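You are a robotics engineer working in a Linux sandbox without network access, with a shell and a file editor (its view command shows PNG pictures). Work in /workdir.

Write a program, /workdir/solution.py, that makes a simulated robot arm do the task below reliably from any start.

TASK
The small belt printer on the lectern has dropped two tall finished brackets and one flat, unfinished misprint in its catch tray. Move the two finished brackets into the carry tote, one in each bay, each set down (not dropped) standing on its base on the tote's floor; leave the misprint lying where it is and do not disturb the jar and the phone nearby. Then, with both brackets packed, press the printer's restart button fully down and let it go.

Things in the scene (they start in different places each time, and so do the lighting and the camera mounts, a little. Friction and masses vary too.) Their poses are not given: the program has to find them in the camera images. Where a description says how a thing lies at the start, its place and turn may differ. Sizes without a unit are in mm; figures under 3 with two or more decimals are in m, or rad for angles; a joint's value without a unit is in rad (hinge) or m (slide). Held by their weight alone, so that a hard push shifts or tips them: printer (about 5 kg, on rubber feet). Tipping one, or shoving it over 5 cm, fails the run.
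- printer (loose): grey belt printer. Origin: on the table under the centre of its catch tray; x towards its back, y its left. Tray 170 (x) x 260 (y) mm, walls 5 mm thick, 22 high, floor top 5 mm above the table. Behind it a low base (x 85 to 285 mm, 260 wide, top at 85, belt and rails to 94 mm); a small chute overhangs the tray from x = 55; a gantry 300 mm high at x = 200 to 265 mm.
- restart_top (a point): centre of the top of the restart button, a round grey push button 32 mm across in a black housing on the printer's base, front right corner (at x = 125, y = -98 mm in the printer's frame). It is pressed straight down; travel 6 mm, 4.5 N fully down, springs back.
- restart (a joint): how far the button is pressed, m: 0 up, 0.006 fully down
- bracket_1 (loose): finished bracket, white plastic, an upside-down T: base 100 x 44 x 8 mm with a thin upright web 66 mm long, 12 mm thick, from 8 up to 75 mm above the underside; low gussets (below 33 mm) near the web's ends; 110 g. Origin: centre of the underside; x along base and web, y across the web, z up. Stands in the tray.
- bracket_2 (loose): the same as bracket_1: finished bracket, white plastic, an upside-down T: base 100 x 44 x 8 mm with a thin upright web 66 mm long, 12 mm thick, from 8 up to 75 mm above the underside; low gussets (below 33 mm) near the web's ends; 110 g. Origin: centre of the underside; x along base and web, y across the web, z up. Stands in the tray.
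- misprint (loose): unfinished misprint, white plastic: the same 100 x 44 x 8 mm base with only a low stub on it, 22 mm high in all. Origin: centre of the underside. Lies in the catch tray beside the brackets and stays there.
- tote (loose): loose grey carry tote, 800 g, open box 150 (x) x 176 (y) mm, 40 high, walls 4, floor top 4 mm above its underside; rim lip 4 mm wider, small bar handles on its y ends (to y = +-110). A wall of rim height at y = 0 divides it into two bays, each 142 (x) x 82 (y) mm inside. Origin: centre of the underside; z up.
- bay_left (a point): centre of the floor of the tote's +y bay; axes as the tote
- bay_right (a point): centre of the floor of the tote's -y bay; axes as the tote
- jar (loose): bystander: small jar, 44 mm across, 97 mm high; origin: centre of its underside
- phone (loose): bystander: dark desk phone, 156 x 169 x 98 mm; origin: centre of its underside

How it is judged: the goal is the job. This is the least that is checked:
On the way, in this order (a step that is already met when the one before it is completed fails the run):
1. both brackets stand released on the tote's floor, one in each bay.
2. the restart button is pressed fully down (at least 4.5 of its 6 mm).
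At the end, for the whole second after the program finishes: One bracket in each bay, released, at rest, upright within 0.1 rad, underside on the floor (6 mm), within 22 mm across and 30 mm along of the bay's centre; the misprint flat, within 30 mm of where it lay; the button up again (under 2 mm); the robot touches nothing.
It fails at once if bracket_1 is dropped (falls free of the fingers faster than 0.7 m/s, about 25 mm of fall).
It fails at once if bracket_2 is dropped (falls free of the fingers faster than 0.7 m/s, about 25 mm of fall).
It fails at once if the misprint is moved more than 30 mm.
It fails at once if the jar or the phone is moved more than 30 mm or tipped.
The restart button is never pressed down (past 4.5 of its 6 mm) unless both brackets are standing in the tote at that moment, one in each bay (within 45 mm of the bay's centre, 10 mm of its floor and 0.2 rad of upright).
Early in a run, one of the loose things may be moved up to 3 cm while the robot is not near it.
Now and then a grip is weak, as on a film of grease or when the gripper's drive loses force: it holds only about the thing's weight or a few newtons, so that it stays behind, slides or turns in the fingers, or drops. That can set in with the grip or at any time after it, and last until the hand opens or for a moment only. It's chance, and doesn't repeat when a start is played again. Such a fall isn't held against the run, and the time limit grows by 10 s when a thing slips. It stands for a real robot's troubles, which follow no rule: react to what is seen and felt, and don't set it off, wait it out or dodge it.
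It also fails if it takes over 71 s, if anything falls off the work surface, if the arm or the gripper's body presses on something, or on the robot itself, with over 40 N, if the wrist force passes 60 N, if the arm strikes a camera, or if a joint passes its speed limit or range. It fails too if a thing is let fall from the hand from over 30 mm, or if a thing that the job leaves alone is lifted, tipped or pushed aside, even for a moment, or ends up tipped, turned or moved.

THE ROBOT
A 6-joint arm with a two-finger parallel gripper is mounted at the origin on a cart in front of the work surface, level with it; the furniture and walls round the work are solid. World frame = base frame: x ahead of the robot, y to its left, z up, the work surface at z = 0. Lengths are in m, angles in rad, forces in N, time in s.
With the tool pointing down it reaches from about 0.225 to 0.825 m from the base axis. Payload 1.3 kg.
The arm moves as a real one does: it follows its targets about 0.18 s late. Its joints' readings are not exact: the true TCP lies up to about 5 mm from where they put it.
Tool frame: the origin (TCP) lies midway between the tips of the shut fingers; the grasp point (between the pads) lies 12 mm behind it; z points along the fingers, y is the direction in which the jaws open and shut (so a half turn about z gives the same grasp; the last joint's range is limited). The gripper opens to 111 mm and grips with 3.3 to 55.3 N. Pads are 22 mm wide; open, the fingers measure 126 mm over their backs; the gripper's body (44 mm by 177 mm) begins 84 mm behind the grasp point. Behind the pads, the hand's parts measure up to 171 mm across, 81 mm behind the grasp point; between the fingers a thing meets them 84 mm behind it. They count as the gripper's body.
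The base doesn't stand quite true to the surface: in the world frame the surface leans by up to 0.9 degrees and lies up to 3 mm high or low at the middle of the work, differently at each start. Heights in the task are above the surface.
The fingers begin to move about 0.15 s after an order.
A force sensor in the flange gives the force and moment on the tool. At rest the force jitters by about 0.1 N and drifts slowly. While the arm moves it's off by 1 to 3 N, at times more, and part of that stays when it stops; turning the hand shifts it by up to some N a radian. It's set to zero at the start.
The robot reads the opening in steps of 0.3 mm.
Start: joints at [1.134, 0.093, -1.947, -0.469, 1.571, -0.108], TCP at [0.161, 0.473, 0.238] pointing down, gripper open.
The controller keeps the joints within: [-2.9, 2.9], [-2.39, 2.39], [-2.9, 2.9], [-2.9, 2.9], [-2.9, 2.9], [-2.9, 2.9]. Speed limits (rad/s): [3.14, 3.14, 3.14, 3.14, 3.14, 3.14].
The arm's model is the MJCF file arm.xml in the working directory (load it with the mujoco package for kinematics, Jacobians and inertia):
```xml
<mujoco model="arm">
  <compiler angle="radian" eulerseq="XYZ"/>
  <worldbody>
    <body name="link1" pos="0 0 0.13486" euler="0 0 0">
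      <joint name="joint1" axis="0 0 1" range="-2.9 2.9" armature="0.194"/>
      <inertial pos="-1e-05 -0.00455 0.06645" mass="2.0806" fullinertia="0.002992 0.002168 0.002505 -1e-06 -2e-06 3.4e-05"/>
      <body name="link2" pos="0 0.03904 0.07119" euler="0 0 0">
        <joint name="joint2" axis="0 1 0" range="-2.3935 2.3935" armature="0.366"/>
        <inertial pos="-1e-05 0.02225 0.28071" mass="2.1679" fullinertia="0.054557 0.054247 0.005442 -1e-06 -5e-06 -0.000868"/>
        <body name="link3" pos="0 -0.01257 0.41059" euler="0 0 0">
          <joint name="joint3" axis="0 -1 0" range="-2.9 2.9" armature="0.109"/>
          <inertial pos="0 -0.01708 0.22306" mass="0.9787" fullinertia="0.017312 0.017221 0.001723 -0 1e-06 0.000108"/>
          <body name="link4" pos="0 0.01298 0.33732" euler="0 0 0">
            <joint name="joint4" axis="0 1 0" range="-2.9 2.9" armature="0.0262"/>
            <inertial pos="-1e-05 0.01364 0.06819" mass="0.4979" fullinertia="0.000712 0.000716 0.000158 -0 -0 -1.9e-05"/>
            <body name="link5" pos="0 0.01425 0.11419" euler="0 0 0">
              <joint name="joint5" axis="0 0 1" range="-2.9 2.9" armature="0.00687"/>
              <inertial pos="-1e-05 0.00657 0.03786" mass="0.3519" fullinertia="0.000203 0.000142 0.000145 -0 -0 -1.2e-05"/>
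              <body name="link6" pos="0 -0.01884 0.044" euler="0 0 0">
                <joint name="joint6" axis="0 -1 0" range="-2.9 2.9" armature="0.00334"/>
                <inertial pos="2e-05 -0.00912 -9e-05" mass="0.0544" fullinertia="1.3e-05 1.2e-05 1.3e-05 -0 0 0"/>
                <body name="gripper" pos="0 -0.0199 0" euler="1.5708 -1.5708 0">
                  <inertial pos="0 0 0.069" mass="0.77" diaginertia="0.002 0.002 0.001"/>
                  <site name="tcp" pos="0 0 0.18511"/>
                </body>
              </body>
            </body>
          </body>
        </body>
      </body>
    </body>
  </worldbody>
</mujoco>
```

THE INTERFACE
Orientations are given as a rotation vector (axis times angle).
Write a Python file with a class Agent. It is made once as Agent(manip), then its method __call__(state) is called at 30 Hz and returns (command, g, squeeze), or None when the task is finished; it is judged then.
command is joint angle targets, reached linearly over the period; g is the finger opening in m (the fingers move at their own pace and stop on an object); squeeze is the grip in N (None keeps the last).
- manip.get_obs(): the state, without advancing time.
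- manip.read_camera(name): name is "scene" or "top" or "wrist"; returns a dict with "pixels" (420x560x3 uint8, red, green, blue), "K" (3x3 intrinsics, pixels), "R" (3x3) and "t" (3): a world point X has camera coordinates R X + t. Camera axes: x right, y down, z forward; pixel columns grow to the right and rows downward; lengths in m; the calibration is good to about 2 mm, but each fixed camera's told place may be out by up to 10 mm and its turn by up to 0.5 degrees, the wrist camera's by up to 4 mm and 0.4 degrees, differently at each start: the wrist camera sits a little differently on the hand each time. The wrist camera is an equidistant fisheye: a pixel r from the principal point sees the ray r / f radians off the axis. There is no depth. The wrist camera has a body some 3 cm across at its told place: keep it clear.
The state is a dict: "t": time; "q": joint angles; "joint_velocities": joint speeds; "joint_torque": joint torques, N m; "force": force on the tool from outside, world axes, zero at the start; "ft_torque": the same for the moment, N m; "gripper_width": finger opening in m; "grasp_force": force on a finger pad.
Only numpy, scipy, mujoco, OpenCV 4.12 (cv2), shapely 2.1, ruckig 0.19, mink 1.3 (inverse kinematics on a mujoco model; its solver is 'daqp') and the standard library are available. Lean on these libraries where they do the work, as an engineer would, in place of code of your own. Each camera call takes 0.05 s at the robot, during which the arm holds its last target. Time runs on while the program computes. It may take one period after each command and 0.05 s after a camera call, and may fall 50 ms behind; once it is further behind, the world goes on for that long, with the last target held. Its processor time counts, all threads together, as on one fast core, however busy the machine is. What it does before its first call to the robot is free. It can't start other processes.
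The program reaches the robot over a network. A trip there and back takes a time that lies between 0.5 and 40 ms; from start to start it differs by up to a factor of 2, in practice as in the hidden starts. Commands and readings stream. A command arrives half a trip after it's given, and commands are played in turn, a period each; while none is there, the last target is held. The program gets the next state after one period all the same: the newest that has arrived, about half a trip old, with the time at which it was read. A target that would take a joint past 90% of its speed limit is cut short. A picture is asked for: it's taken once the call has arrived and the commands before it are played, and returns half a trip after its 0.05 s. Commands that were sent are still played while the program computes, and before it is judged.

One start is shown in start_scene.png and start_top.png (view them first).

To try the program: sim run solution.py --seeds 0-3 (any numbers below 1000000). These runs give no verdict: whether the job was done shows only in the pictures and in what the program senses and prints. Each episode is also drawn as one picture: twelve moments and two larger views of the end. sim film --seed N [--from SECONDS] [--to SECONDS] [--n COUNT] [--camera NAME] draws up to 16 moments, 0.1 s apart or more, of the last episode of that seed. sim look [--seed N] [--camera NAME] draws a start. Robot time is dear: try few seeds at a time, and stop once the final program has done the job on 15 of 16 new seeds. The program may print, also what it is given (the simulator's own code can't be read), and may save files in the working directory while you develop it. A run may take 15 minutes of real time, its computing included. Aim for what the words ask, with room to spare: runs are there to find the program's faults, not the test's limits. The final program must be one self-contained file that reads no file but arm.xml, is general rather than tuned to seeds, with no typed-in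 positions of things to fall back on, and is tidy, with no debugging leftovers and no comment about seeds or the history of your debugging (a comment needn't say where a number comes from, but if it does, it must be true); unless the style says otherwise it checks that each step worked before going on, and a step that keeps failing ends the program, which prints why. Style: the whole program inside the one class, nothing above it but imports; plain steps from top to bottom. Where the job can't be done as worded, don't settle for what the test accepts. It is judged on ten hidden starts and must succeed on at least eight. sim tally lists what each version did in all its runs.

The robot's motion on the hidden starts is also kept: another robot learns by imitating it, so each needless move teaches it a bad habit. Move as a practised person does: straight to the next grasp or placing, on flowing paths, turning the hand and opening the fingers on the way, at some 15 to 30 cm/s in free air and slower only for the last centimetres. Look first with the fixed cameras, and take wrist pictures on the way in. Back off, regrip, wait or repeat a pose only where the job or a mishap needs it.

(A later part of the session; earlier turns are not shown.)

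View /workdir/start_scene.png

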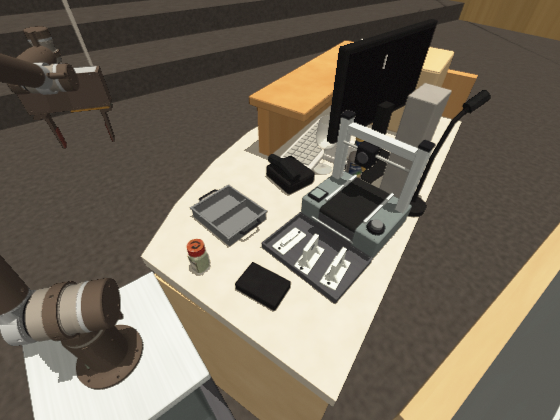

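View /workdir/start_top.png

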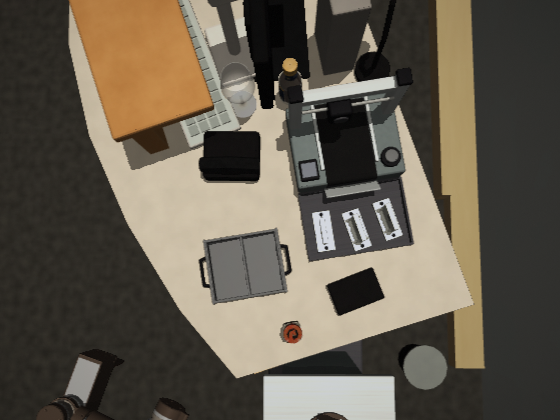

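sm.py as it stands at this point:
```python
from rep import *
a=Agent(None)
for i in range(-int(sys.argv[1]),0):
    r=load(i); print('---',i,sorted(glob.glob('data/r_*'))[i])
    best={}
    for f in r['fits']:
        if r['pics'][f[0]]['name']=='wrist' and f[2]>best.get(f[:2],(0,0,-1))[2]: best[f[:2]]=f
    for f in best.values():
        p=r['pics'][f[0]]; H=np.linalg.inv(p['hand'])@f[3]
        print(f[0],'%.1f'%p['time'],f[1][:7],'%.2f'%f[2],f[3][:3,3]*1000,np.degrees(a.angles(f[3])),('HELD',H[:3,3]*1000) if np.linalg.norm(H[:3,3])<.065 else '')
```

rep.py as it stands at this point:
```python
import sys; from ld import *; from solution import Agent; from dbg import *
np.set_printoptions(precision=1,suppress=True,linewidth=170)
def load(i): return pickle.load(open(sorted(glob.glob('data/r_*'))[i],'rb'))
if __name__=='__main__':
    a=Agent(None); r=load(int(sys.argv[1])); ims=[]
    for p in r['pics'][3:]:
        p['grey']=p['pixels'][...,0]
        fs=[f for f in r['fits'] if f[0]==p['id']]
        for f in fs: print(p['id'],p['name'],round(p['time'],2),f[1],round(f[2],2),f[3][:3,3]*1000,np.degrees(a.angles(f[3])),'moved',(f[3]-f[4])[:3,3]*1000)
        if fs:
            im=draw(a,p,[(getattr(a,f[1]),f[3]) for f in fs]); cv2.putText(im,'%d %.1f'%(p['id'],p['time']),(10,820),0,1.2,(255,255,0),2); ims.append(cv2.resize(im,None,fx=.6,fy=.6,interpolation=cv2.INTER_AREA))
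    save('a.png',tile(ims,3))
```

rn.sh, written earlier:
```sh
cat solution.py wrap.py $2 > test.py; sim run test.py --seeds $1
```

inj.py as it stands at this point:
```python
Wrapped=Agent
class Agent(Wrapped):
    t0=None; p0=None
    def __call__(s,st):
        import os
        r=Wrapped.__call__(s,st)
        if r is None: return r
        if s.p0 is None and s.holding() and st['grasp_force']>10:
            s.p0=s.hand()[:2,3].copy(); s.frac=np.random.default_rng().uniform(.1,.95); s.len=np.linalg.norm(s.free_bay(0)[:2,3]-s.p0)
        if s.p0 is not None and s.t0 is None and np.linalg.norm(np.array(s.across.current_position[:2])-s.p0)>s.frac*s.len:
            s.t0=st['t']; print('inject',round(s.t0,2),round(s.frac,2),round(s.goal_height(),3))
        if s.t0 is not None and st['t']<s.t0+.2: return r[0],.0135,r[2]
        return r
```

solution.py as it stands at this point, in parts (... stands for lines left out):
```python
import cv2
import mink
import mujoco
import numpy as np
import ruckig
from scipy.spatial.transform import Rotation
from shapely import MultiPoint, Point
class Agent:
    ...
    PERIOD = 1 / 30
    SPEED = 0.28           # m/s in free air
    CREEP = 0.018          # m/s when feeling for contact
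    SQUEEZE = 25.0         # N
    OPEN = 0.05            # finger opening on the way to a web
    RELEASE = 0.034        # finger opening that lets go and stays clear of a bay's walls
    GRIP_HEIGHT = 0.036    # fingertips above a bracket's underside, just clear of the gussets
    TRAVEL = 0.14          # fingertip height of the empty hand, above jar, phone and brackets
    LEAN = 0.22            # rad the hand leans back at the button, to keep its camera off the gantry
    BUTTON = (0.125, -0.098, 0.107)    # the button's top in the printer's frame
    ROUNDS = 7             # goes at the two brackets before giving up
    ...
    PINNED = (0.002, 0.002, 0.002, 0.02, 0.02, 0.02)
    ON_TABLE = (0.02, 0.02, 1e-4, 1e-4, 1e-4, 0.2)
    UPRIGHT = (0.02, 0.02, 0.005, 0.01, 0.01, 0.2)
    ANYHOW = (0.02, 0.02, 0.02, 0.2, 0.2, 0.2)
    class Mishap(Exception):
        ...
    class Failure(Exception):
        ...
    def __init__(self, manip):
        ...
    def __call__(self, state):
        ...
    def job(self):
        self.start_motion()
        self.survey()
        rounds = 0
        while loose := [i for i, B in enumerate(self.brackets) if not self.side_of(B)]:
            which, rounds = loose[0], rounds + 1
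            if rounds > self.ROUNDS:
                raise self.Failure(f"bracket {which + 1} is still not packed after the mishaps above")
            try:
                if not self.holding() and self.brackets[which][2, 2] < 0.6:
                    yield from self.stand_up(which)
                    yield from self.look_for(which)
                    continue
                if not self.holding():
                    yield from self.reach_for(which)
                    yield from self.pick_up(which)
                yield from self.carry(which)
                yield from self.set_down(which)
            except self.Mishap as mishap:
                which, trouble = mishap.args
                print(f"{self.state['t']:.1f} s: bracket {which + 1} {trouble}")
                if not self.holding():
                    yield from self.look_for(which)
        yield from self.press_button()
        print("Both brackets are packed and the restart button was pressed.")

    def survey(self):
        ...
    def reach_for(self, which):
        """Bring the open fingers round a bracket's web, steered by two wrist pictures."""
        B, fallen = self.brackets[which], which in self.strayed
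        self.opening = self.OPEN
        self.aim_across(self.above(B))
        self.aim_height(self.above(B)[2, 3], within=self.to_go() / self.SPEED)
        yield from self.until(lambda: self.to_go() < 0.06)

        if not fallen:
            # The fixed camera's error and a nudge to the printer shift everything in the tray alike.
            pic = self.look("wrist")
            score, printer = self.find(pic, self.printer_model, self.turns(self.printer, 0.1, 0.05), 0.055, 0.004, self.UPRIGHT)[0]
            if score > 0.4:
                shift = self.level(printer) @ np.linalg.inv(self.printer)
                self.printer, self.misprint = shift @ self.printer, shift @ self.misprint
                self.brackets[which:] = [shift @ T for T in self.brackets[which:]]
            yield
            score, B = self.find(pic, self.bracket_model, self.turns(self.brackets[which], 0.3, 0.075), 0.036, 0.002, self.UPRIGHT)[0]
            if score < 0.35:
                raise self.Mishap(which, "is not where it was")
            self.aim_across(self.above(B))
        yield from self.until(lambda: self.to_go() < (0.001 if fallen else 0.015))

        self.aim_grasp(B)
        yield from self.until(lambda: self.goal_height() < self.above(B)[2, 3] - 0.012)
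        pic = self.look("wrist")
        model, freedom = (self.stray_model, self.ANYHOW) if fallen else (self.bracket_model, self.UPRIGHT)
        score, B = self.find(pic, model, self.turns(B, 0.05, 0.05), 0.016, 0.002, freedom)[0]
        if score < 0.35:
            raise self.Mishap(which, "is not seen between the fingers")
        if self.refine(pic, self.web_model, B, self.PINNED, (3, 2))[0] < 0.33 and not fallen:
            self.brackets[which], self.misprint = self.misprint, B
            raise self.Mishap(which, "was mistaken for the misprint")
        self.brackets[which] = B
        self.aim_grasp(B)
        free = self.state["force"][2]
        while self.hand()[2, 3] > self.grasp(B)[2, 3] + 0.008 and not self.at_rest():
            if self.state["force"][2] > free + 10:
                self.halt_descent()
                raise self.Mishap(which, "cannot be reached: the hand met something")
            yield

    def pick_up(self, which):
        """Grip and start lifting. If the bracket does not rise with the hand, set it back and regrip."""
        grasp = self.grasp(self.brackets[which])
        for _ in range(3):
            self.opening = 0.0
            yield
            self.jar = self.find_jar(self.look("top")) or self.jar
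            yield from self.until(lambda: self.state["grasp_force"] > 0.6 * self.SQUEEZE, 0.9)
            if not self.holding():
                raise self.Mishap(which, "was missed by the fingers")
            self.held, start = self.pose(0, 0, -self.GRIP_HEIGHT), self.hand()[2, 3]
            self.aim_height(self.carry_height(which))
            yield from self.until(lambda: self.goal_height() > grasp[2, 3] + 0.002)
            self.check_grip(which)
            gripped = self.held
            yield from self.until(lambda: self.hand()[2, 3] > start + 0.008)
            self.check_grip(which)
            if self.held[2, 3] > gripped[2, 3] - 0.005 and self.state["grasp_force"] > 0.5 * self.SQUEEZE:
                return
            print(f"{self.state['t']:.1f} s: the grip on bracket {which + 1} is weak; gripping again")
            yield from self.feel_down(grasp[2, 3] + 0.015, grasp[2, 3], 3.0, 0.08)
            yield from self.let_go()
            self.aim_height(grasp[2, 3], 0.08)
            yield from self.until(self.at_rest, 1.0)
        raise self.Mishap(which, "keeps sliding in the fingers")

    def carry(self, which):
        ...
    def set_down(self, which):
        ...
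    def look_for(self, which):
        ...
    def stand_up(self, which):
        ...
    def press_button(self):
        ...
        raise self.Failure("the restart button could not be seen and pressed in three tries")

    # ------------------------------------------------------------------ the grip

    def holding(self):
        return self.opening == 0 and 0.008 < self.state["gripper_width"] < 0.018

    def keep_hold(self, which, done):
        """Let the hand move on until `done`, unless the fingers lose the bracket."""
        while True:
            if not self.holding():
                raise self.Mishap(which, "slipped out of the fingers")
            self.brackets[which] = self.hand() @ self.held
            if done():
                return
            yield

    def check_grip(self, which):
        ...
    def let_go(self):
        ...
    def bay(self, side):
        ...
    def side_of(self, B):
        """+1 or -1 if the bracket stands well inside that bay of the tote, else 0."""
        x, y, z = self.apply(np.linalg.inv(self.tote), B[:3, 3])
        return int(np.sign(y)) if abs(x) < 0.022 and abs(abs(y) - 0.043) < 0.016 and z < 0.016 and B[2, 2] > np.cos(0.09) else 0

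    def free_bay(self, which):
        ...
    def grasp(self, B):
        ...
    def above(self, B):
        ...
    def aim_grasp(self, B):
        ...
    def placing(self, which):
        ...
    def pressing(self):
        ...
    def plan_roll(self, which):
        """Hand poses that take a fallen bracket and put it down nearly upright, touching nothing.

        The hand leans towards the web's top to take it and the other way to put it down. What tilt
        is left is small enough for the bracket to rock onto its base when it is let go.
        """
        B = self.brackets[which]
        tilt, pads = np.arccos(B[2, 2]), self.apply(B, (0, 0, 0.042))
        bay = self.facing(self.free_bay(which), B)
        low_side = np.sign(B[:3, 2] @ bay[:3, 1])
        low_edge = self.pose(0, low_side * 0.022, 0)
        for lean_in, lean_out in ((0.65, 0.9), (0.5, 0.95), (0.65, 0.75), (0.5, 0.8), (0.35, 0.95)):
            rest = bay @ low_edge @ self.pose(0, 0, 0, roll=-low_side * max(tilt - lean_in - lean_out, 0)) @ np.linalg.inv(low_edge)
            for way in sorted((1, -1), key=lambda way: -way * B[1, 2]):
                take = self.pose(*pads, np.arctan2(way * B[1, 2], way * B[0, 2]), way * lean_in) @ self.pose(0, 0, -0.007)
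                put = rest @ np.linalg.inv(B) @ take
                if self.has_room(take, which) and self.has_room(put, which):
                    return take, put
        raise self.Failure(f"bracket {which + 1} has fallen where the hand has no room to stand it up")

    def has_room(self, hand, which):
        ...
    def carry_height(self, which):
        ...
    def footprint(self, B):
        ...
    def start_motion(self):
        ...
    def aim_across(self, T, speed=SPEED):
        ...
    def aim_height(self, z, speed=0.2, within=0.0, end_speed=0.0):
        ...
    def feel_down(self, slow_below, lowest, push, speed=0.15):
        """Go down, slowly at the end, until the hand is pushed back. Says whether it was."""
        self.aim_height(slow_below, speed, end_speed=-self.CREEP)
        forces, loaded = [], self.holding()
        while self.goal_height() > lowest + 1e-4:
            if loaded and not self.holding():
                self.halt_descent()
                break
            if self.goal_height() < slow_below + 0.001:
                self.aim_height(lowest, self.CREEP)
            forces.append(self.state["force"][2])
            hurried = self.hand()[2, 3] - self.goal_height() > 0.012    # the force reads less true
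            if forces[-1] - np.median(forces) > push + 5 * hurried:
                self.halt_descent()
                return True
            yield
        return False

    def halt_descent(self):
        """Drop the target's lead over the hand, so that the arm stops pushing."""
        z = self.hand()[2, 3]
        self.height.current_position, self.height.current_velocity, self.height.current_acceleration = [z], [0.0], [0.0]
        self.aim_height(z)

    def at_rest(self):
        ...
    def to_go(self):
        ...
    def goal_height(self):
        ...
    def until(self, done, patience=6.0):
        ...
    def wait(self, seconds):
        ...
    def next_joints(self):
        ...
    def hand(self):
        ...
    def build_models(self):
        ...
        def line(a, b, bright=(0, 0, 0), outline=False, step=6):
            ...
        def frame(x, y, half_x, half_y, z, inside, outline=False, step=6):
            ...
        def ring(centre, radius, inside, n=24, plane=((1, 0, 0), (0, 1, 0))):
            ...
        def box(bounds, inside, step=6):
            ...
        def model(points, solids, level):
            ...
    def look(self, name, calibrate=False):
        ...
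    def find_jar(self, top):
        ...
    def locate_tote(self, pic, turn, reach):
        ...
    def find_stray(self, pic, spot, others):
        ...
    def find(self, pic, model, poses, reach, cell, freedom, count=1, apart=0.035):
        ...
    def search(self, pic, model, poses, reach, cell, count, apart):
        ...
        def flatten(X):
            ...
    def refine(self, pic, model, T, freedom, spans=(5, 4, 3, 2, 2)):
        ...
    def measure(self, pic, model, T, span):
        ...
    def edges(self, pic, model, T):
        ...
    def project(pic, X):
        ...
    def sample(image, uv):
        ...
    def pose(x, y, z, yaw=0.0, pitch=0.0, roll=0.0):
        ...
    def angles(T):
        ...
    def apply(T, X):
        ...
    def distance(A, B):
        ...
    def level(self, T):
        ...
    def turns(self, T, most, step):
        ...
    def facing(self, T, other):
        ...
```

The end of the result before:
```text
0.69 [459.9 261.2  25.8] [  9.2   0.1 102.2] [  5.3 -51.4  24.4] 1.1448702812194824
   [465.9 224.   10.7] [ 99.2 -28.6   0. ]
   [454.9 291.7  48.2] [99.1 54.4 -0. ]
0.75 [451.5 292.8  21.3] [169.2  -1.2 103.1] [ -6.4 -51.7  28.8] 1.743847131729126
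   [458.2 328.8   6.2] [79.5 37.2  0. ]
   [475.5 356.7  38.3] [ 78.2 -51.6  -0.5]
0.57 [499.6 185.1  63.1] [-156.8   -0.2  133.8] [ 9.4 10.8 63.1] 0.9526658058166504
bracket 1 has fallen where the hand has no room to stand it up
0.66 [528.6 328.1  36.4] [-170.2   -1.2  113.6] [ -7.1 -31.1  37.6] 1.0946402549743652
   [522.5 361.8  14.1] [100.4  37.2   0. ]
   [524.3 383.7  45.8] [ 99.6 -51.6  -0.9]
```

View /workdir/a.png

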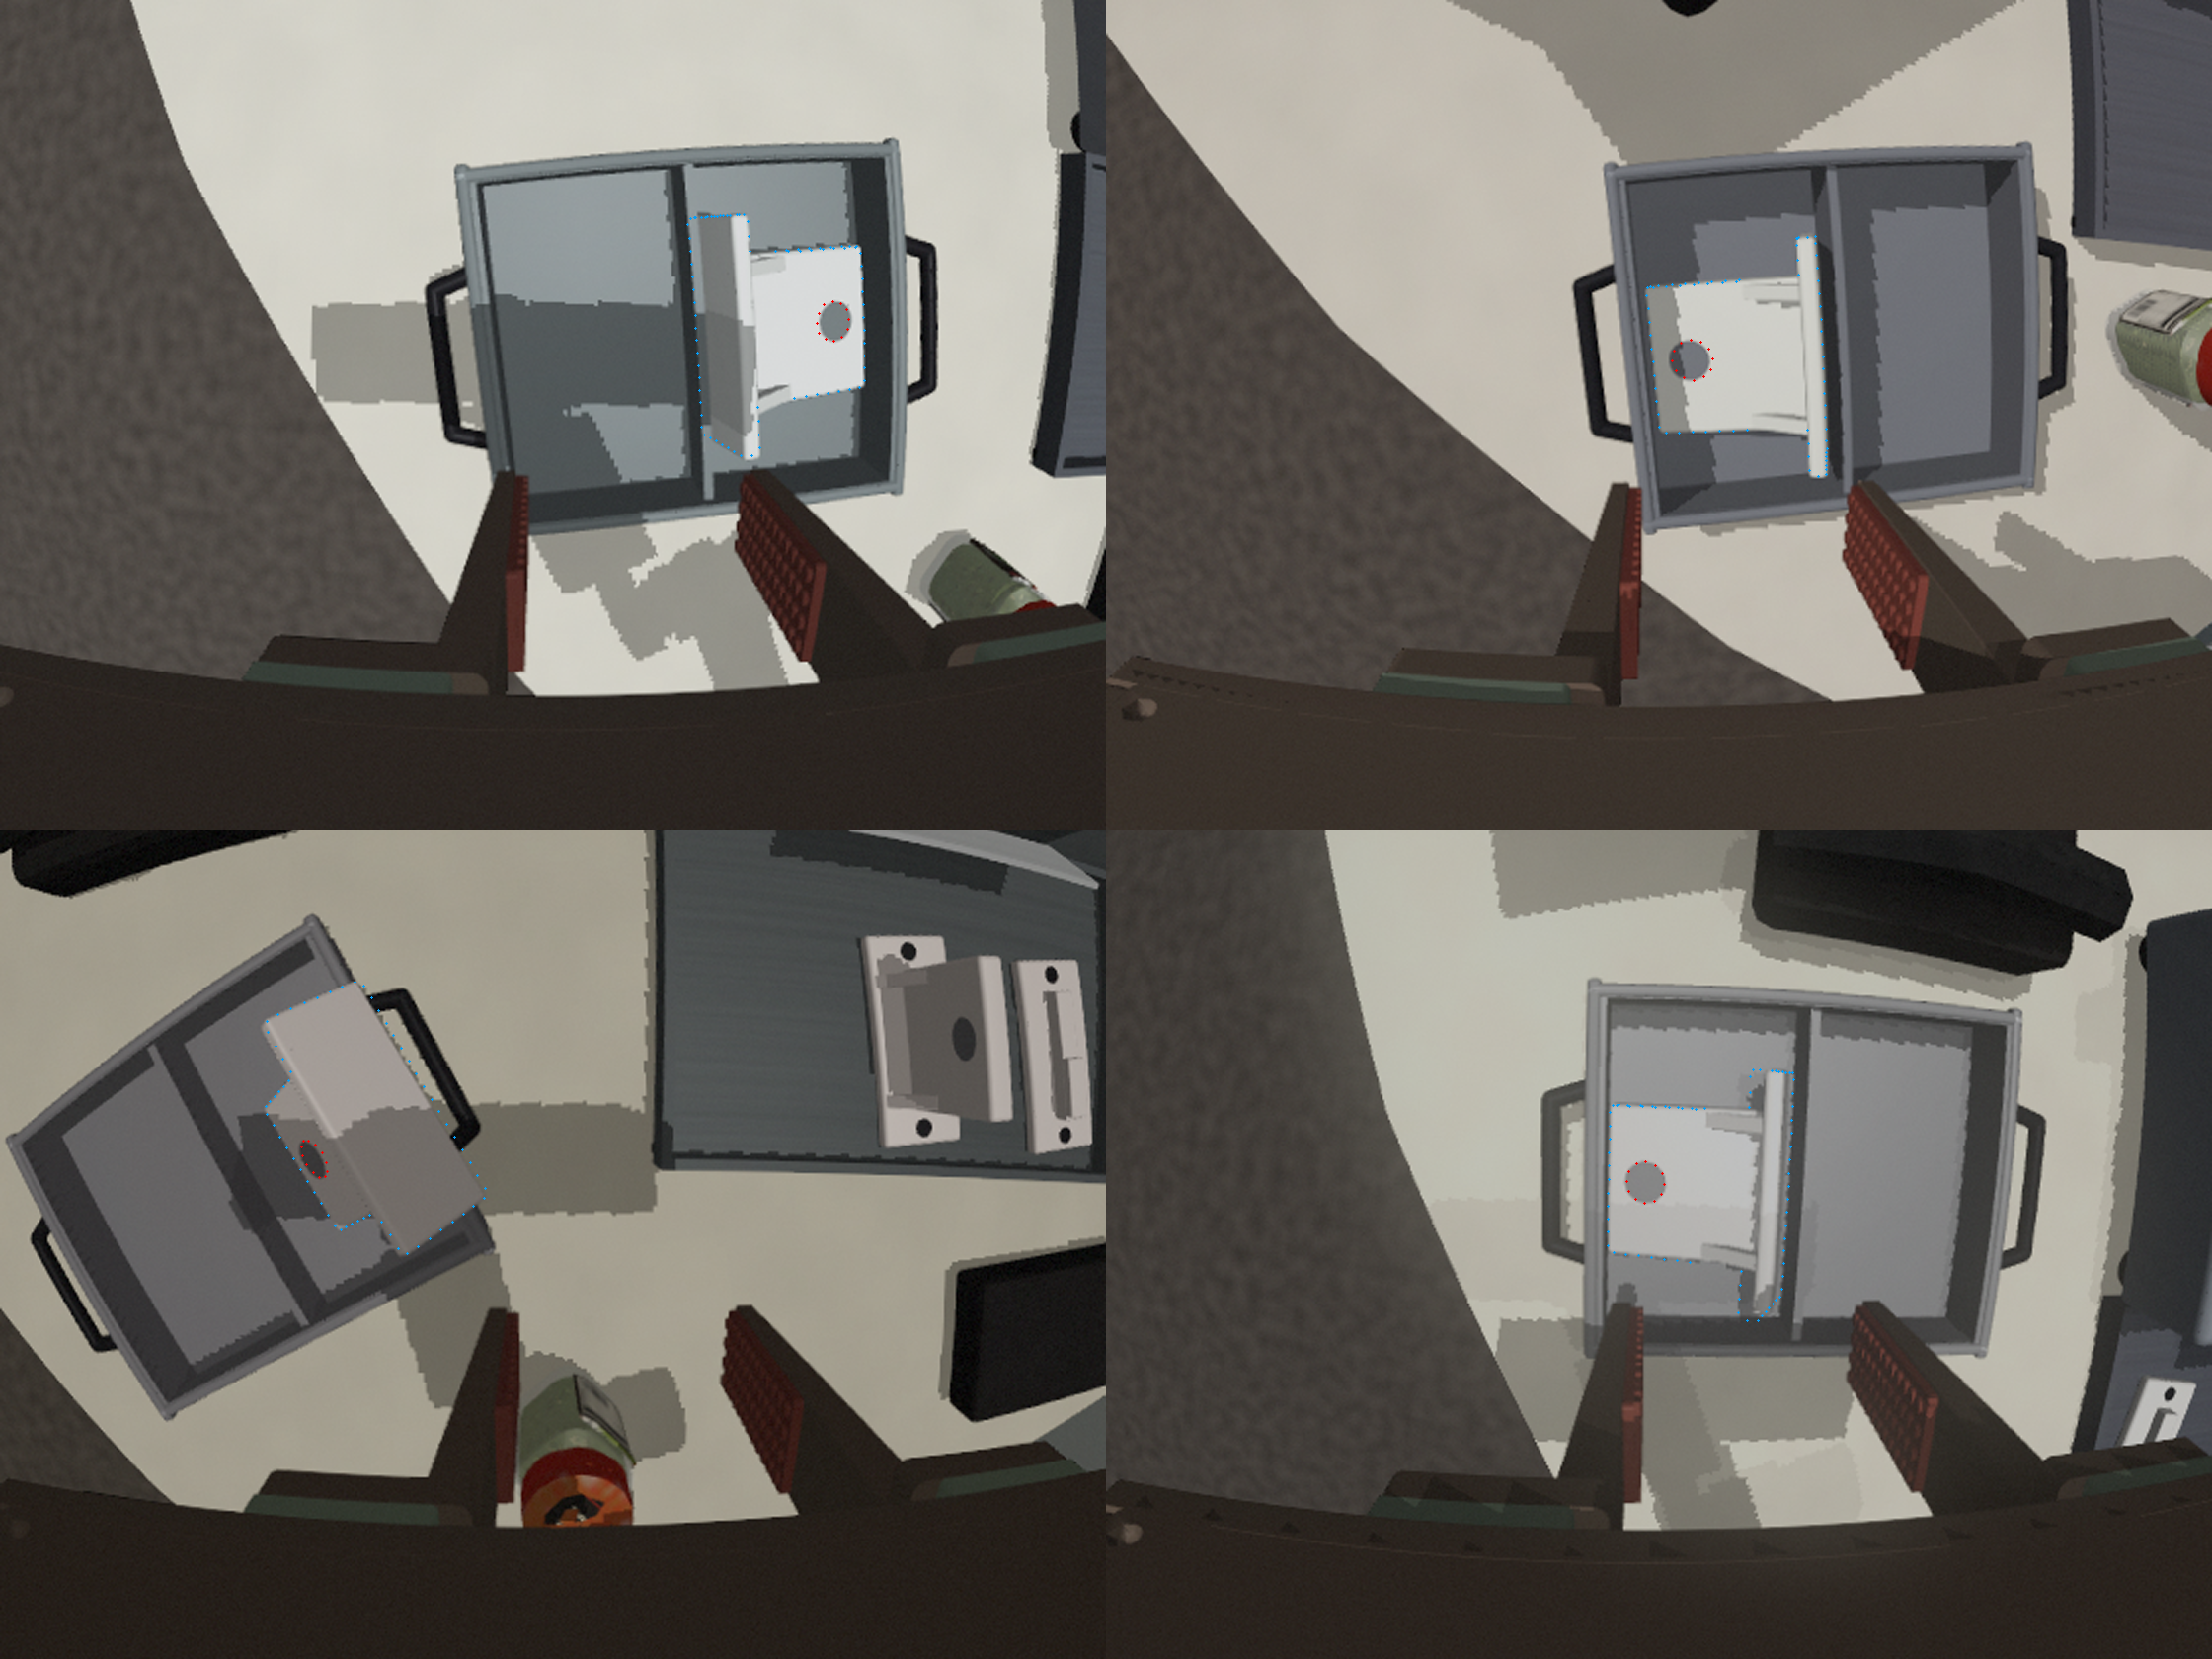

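```bash
cd /workdir; python - <<'E'
s=open('solution.py').read()
s=s.replace('''        tilt, pads = np.arccos(B[2, 2]), self.apply(B, (0, 0, 0.042))
''','''        tilt = np.arccos(B[2, 2])
        pads = self.apply(B, (0, 0, 0.042 if tilt < 2.1 else 0.054))    # out from under an overhanging base
''')
open('solution.py','w').write(s)
E
sh rn.sh 9-12 inj.py
```

```text
seed 9: ran (10.32 s, 1.35 s of it while the program computed)
  peaks (forces smoothed over 0.04 s; joint_speed as a share of its limit): {'wrist_N': 2.99, 'joint_speed': 0.27}
  printed:
    inject 5.74 0.18 0.156
    6.2 s: bracket 1 slipped out of the fingers
    8.8 s: bracket 1 has fallen over; standing it up
    Stopped at 8.8 s: bracket 1 has fallen where the hand has no room to stand it up
    r_1799216458419098816.pkl in tote: [[-135.7, -208.2, 50.1], [-153.6, -404.2, 4.5]]
seed 10: ran (10.22 s, 1.34 s of it while the program computed)
  peaks (forces smoothed over 0.04 s; joint_speed as a share of its limit): {'wrist_N': 2.47, 'joint_speed': 0.21}
  printed:
    inject 5.75 0.49 0.116
    6.2 s: bracket 1 slipped out of the fingers
    8.7 s: bracket 1 has fallen over; standing it up
    Stopped at 8.7 s: bracket 1 has fallen where the hand has no room to stand it up
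    r_1799216451895279499.pkl in tote: [[-3.3, -59.6, 27.2], [-89.6, -312.1, -7.3]]
seed 11: ran (24.89 s, 1.62 s of it while the program computed)
  peaks (forces smoothed over 0.04 s; joint_speed as a share of its limit): {'wrist_N': 13.29, 'joint_speed': 0.24}
  printed:
    5.0 s: the grip on bracket 1 is weak; gripping again
    inject 8.27 0.65 0.116
    8.7 s: bracket 1 slipped out of the fingers
    Both brackets are packed and the restart button was pressed.
    r_1799216492347828957.pkl in tote: [[12.5, -41.6, 9.0], [3.4, 43.2, 7.5]]
seed 12: ran (24.44 s, 2.44 s of it while the program computed)
  peaks (forces smoothed over 0.04 s; joint_speed as a share of its limit): {'wrist_N': 14.67, 'joint_speed': 0.24}
  printed:
    inject 5.95 0.68 0.116
    6.4 s: bracket 1 slipped out of the fingers
    16.3 s: bracket 1 is not seen standing in its bay
    Both brackets are packed and the restart button was pressed.
    r_1799216469855388803.pkl in tote: [[-2.7, -57.1, 4.4], [0.7, 44.0, 4.0]]
seed 9 drawn, picture: /workdir/pics/film_40_9.png
seed 10 drawn, picture: /workdir/pics/film_40_10.png
seed 11 drawn, picture: /workdir/pics/film_40_11.png
seed 12 drawn, picture: /workdir/pics/film_40_12.png
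4 run
```

```bash
cd /workdir; python sm.py 1 | head -8; python -c "
from rep import *
a=Agent(None); ims=[]
for i in range(-4,0):
    r=load(i); P=r['pics']; z=lambda im:cv2.resize(im,(560,420),interpolation=cv2.INTER_CUBIC)
    p=P[-1] if i<-2 else P[-6]; p['grey']=p['pixels'][...,0]
    im=cv2.resize(draw(a,p,[(a.stray_model,r['brackets'][0]),(a.tote_model,r['tote'])]),(560,420),interpolation=cv2.INTER_AREA)
    ims+=[im,z(P[-2]['pixels'][130:340,150:430]),z(P[-3]['pixels'][110:335,120:420])]
    print(np.degrees(a.angles(np.linalg.inv(r['tote'])@r['brackets'][0])))
save('a.png',tile(ims,3))
L=r['log']
for l in L[(L[:,0]>4)&(L[:,0]<8)][::2]: print('%.2f'%l[0],l[1:7]*1000,l[7:10],'%.1f %.1f'%(l[10]*1000,l[11]))
"
```

View /workdir/a.png

```text
--- -1 data/r_1799216492347828957.pkl
3 2.7 printer 0.73 [519.1  -8.7   0. ] [-16.3  -0.    0. ] 
3 2.7 bracket 0.45 [523.5  77.4   8.5] [-24.8  -0.1   0.3] 
4 3.3 bracket 0.64 [524.1  80.    3.1] [-23.9  -0.2   0. ] 
4 3.3 web_mod 0.50 [523.8  80.1   3. ] [-23.7  -0.4  -0. ] 
6 4.7 stray_m 0.74 [523.1  80.    4.2] [-23.9  -0.4  -0.2] ('HELD', array([ -1.8,  -0.4, -35.7]))
7 5.0 stray_m 0.75 [518.8  80.    5.4] [-24.   -0.4  -0.4] ('HELD', array([  0.8,  -0.6, -46.3]))
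9 7.1 stray_m 0.57 [522.5  79.9   4.2] [-23.9  -0.4  -0.1] ('HELD', array([ -1.9,  -0.4, -35.4]))
[-178.2    0.5   75.7]
[179.1   0.9 120.7]
[ 3.1 -0.8  0. ]
[172.3   0.8   0.2]
4.01 [524.   80.   39.1 527.9  75.9  50.6] [-1.   2.5 -0.7] 50.1 0.0
4.08 [524.   80.   39.1 527.4  75.8  45.7] [-1.6  1.4  0.1] 50.1 0.0
4.20 [524.   80.   39.1 526.1  77.4  41.5] [-2.   2.4 -0.4] 50.1 0.0
4.27 [524.   80.   39.1 525.6  78.2  40.6] [-1.7  2.4  0.2] 47.4 0.0
4.33 [524.   80.   39.1 525.2  78.8  40.1] [-1.6  1.6 -0.1] 39.0 0.0
4.40 [524.   80.   39.1 524.9  79.3  39.8] [-1.3  2.   0.4] 28.9 0.0
4.47 [524.   80.   39.1 524.6  79.6  39.6] [-1.5  2.2  0.5] 18.5 0.0
4.53 [524.   80.   39.1 524.5  79.8  39.6] [-1.4  2.4  0.5] 11.9 25.0
4.60 [524.   80.   40.1 524.5  79.9  39.5] [-1.2  2.3  0.6] 11.9 25.0
4.67 [524.   80.   43.7 524.5  79.9  39.6] [-1.2  2.1  0.6] 11.9 25.0
4.78 [524.   80.   51.2 524.5  79.9  39.6] [-0.9  1.9  0.7] 11.9 6.8
4.85 [524.   80.   62.2 523.2  80.3  39. ] [-0.2  2.   0.7] 11.9 6.4
4.92 [524.   80.   75.2 520.2  80.8  40.3] [-2.   2.3 -2.3] 11.9 6.4
4.98 [524.   80.   88.4 519.   80.9  47. ] [-1.7  0.9 -0.9] 11.9 6.4
5.11 [524.   80.  100.3 519.3  80.7  66.5] [-3.1  2.6  0.7] 11.9 6.4
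5.17 [524.   80.  109.2 520.   80.4  75.6] [-1.2  2.8  0.2] 11.9 6.4
5.24 [524.   80.   83.5 519.1  80.3  83.5] [-1.3  2.  -0.2] 5.4 0.0
5.31 [524.   80.   83.5 520.3  80.3  92.9] [-3.2  2.2  1.2] 1.2 0.0
5.38 [524.   80.   83.5 522.8  80.7  94.4] [-1.1  3.   1.6] 0.6 0.0
5.44 [524.   80.   83.5 523.1  81.5  90.6] [-1.7  2.8 -0.4] 3.9 0.0
5.51 [524.   80.   83.5 525.5  81.3  90. ] [-1.2  2.5  0.6] 12.8 0.0
5.58 [524.   80.   83.5 525.1  80.7  87.6] [-1.9  1.7  0.3] 22.9 0.0
5.64 [524.   80.   82.5 524.8  80.3  86.2] [-2.   2.5  0.3] 31.0 0.0
5.71 [524.   80.   79.2 524.8  80.1  85.5] [-1.7  1.6  0.2] 33.4 0.0
5.78 [524.   80.   74.1 524.7  80.1  84.5] [-1.7  1.6  0.9] 33.7 0.0
5.84 [524.   80.   68.8 524.8  80.1  82.4] [-1.6  1.7  0.8] 34.0 0.0
5.91 [524.   80.   63.4 524.5  80.1  78.7] [-1.   2.9  0.7] 34.0 0.0
5.97 [524.   80.   58.1 524.2  80.1  74. ] [-1.7  2.3  0.3] 34.0 0.0
6.04 [524.   80.   52.8 524.1  80.1  68.9] [-2.2  1.6 -0.3] 34.0 0.0
6.11 [524.   80.   47.4 524.   80.1  63.6] [-2.6  2.3  0.9] 34.0 0.0
6.17 [524.   80.   42.6 524.   80.1  58.4] [-2.1  2.4  0.3] 34.0 0.0
6.24 [524.   80.   39.7 524.   80.1  53. ] [-1.3  1.8  0.2] 34.0 0.0
6.31 [524.   80.   39.1 523.9  80.1  47.9] [-2.1  2.1 -0. ] 34.0 0.0
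6.38 [524.   80.   39.1 523.6  80.1  43.7] [-2.5  1.7 -0. ] 34.0 0.0
6.44 [524.   80.   39.1 523.6  80.1  41.3] [-1.8  2.2  0.3] 34.0 0.0
6.51 [524.   80.   39.1 523.9  80.1  40.2] [-1.9  2.7  0.1] 34.0 0.0
6.58 [524.   80.   39.1 524.   80.1  39.7] [-1.7  2.2  0.5] 34.0 0.0
6.69 [524.   80.   39.1 524.1  80.1  39.4] [-1.9  2.5  0.5] 34.0 0.0
6.76 [524.   80.   39.1 524.1  80.1  39.3] [-1.9  2.8  0.4] 32.2 0.0
6.83 [524.   80.   39.1 524.1  80.1  39.2] [-1.7  2.6  0.4] 24.1 0.0
6.89 [524.   80.   39.1 524.   79.8  39.2] [-0.8  2.6  0.2] 14.3 0.0
6.96 [524.   80.   39.4 524.1  79.7  39.2] [-1.3  2.5  0.5] 11.9 25.0
7.03 [524.   80.   41.4 524.1  79.7  39.2] [-1.8  2.8  0. ] 11.9 25.0
7.14 [524.   80.   46.9 524.1  79.7  39.2] [-1.6  2.7  0.4] 11.9 25.0
7.21 [524.   80.   56.4 524.   79.7  39.2] [-1.5  2.7  1.1] 11.9 25.0
7.28 [524.   80.   68.6 522.   79.6  39.6] [-0.9  3.  -0.1] 11.9 25.0
7.34 [524.   80.   81.8 518.9  79.4  42.6] [-1.7  2.6 -3.4] 11.9 25.0
7.41 [523.9  80.   94.6 518.4  79.3  51.1] [-2.4  1.7 -2.1] 11.9 25.0
7.53 [523.3  80.7 105.2 520.2  79.4  71.6] [-2.1  2.5 -0.5] 11.9 25.0
7.60 [521.2  83.1 112.1 519.5  79.3  79.3] [-1.9  1.8 -1.6] 11.9 25.0
7.67 [518.4  88.3 115.3 518.8  79.2  87.8] [-1.5  3.3 -1. ] 11.9 25.0
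7.73 [515.5  96.7 116.  518.6  80.2  96.7] [-0.8  2.  -0.7] 11.9 25.0
7.80 [512.7 108.2 116.  517.3  83.4 103.5] [-1.1  1.6 -0.1] 11.9 25.0
7.87 [509.8 122.7 116.  515.9  89.1 108.3] [-2.2  0.8 -0.6] 11.9 25.0
7.93 [507.  139.6 116.  514.5  97.8 111.6] [-3.   1.8 -0.8] 11.9 25.0
```

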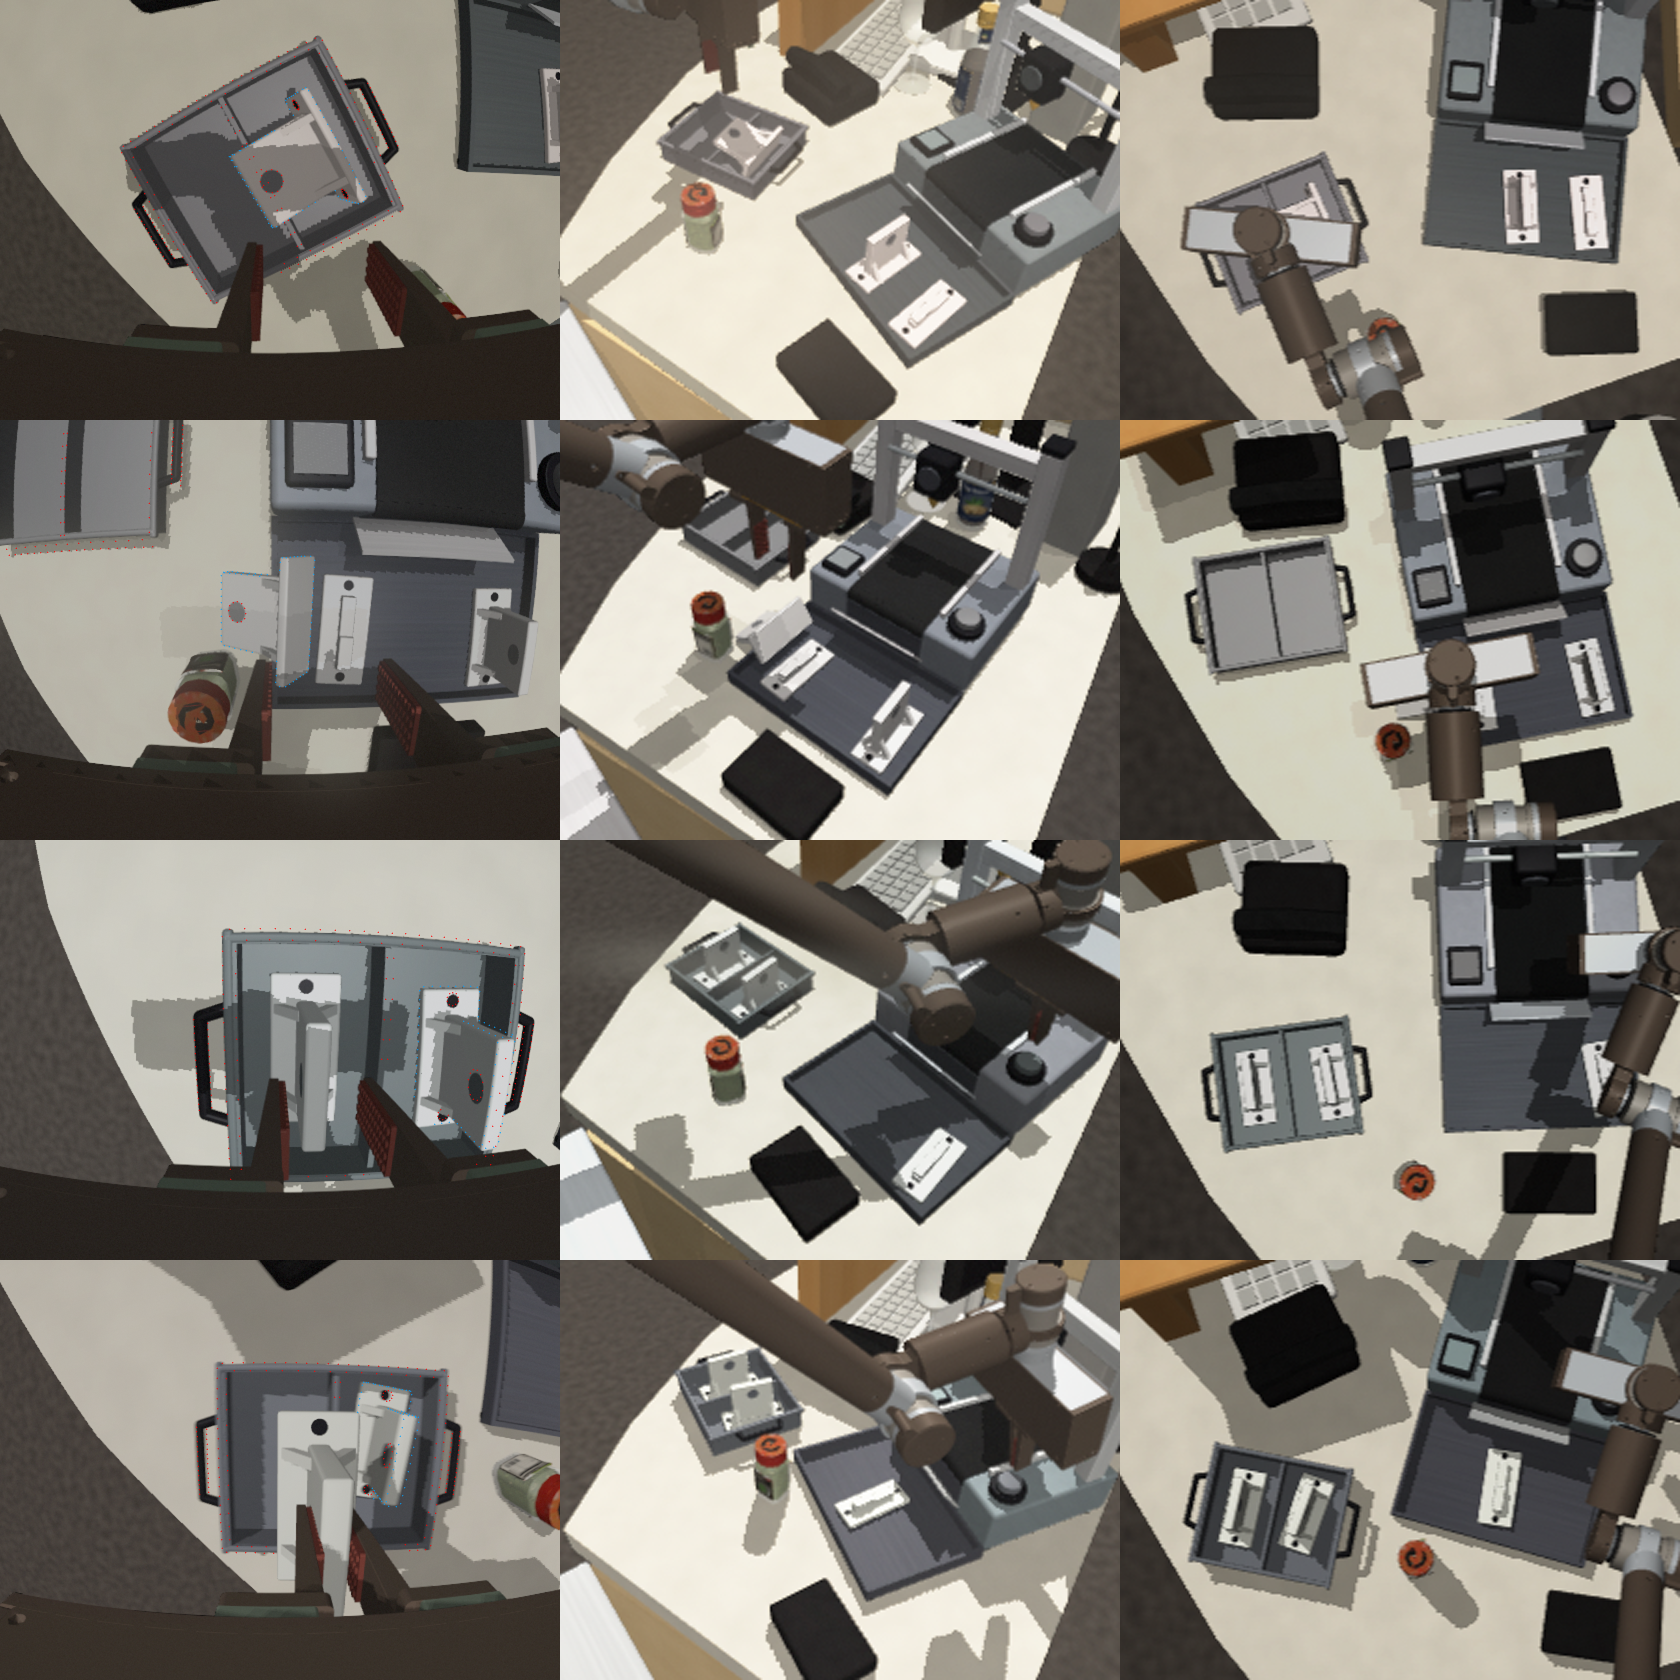

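```bash
cd /workdir; python - <<'E'
s=open('solution.py').read()
i=s.index("        B = self.brackets[which]\n        tilt"); j=s.index("        raise self.Failure(f\"bracket {which + 1} has fallen where")
s=s[:i]+'''        B = self.brackets[which]
        tilt, bay = np.arccos(B[2, 2]), self.facing(self.free_bay(which), B)
        low_side = np.sign(B[:3, 2] @ bay[:3, 1])
        low_edge = self.pose(0, low_side * 0.022, 0)
        leans = [(max(tilt - a - b, 0), a, b) for a in (0, 0.2, 0.35, 0.5, 0.65) for b in (0.6, 0.75, 0.9, 1.05)]
        leans.sort(key=lambda lean: max(lean[0], 0.3) + 0.2 * lean[2] + 0.1 * lean[1])
        places = [z for z in (0.042, 0.054, 0.032) if (z - 0.008) * np.sin(tilt) + 0.022 * np.cos(tilt) > 0.016]    # not under the base
        ways = (1, -1) if B[1, 2] > 0 else (-1, 1)
        for (left, lean, _), z, way in itertools.product(leans, places, ways):
            rest = bay @ low_edge @ self.pose(0, 0, 0, roll=-low_side * left) @ np.linalg.inv(low_edge)
            take = self.pose(*self.apply(B, (0, 0, z)), np.arctan2(way * B[1, 2], way * B[0, 2]), way * lean) @ self.pose(0, 0, -0.007)
            put = rest @ np.linalg.inv(B) @ take
            if left < 0.88 and self.has_room(take, which) and self.has_room(put, which):
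                return take, put
'''+s[j:]
s="import itertools\n\n"+s
s=s.replace("self.brackets[which][2, 2] < 0.6:","self.brackets[which][2, 2] < 0.7:")
s=s.replace("abs(x) < 0.022 and abs(abs(y) - 0.043) < 0.016 and z < 0.016 and B[2, 2] > np.cos(0.09)","abs(x) < 0.027 and abs(abs(y) - 0.043) < 0.021 and z < 0.018 and B[2, 2] > np.cos(0.15)")
s=s.replace("stands well inside that bay","stands on the floor of that bay")
i=s.index("            self.held, start = "); j=s.index("        raise self.Mishap(which, \"keeps sliding")
s=s[:i]+'''            if (yield from self.rises_with_hand(which)):
                return
            print(f"{self.state['t']:.1f} s: the grip on bracket {which + 1} is weak; gripping again")
            self.halt()
            yield from self.feel_down(min(grasp[2, 3] + 0.012, self.goal_height() - 0.002), grasp[2, 3], 3.0, 0.08)
            yield from self.let_go()
            yield from self.feel_down(grasp[2, 3] + 0.001, grasp[2, 3], 6.0, 0.08)
            yield from self.until(self.at_rest, 0.6)
'''+s[j:]
s=s.replace('''    def keep_hold(self''','''    def rises_with_hand(self, which):
        """Start the lift, and say whether the grip keeps its force and the bracket its place in it."""
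        def slack():
            return self.state["grasp_force"] < 0.5 * self.SQUEEZE

        self.held, start = self.pose(0, 0, -self.GRIP_HEIGHT), self.hand()[2, 3]
        self.aim_height(self.carry_height(which))
        yield from self.until(lambda: self.goal_height() > start + 0.002)
        self.check_grip(which)
        gripped = self.held
        yield from self.until(lambda: self.hand()[2, 3] > start + 0.008 or slack())
        if not slack():
            self.check_grip(which)
        return not slack() and self.held[2, 3] > gripped[2, 3] - 0.005

    def keep_hold(self''')
s=s.replace("halt_descent","halt").replace("Drop the target's lead over the hand, so that the arm stops pushing.","Stop rising or sinking: drop the target's lead over the hand.")
open('solution.py','w').write(s)
E
sed -i 's/s.frac=np.random.default_rng().uniform(.1,.95)/s.frac=np.random.default_rng().uniform(LO,HI)/' inj.py; (echo 'LO,HI=.88,.93'; cat inj.py) > inj1.py; (echo 'LO,HI=.15,.6'; cat inj.py) > inj2.py
sh rn.sh 9,11 inj1.py; sh rn.sh 10,13 inj2.py
```

```text
seed 9: ran (35.1 s, 2.73 s of it while the program computed)
  peaks (forces smoothed over 0.04 s; joint_speed as a share of its limit): {'wrist_N': 19.06, 'joint_speed': 0.54}
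  printed:
    inject 6.81 0.92 0.156
    9.6 s: bracket 1 slipped out of the fingers
    20.6 s: bracket 2 is not seen standing in its bay
    Both brackets are packed and the restart button was pressed.
    r_1799216644388190965.pkl in tote: [[-1.4, 33.4, 5.0], [2.6, -41.5, 4.4]]
seed 11: ran (11.73 s, 1.71 s of it while the program computed)
  peaks (forces smoothed over 0.04 s; joint_speed as a share of its limit): {'wrist_N': 11.43, 'joint_speed': 0.22}
  printed:
    4.8 s: the grip on bracket 1 is weak; gripping again
    inject 7.75 0.88 0.116
    8.2 s: bracket 1 slipped out of the fingers
    10.3 s: bracket 1 has fallen over; standing it up
    Stopped at 10.3 s: bracket 1 has fallen where the hand has no room to stand it up
    r_1799216597115467861.pkl in tote: [[-11.8, 29.9, 64.3], [79.0, -365.9, 10.1]]
seed 9 drawn, picture: /workdir/pics/film_42_9.png
seed 11 drawn, picture: /workdir/pics/film_42_11.png
2 run
seed 10: ran (35.43 s, 2.27 s of it while the program computed)
  peaks (forces smoothed over 0.04 s; joint_speed as a share of its limit): {'wrist_N': 14.84, 'joint_speed': 0.49}
  printed:
    inject 6.08 0.53 0.116
    6.6 s: bracket 1 slipped out of the fingers
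    9.1 s: bracket 1 has fallen over; standing it up
    Both brackets are packed and the restart button was pressed.
    r_1799216697312996162.pkl in tote: [[4.8, 50.0, 5.2], [2.3, -41.8, 4.4]]
seed 13: ran (30.46 s, 1.51 s of it while the program computed)
  peaks (forces smoothed over 0.04 s; joint_speed as a share of its limit): {'wrist_N': 16.58, 'joint_speed': 0.35}
  printed:
    inject 5.94 0.33 0.116
    6.4 s: bracket 1 slipped out of the fingers
    Both brackets are packed and the restart button was pressed.
    r_1799216700277746098.pkl in tote: [[0.3, 45.9, 4.6], [1.2, -40.6, 5.6]]
seed 10 drawn, picture: /workdir/pics/film_44_10.png
seed 13 drawn, picture: /workdir/pics/film_44_13.png
2 run
```

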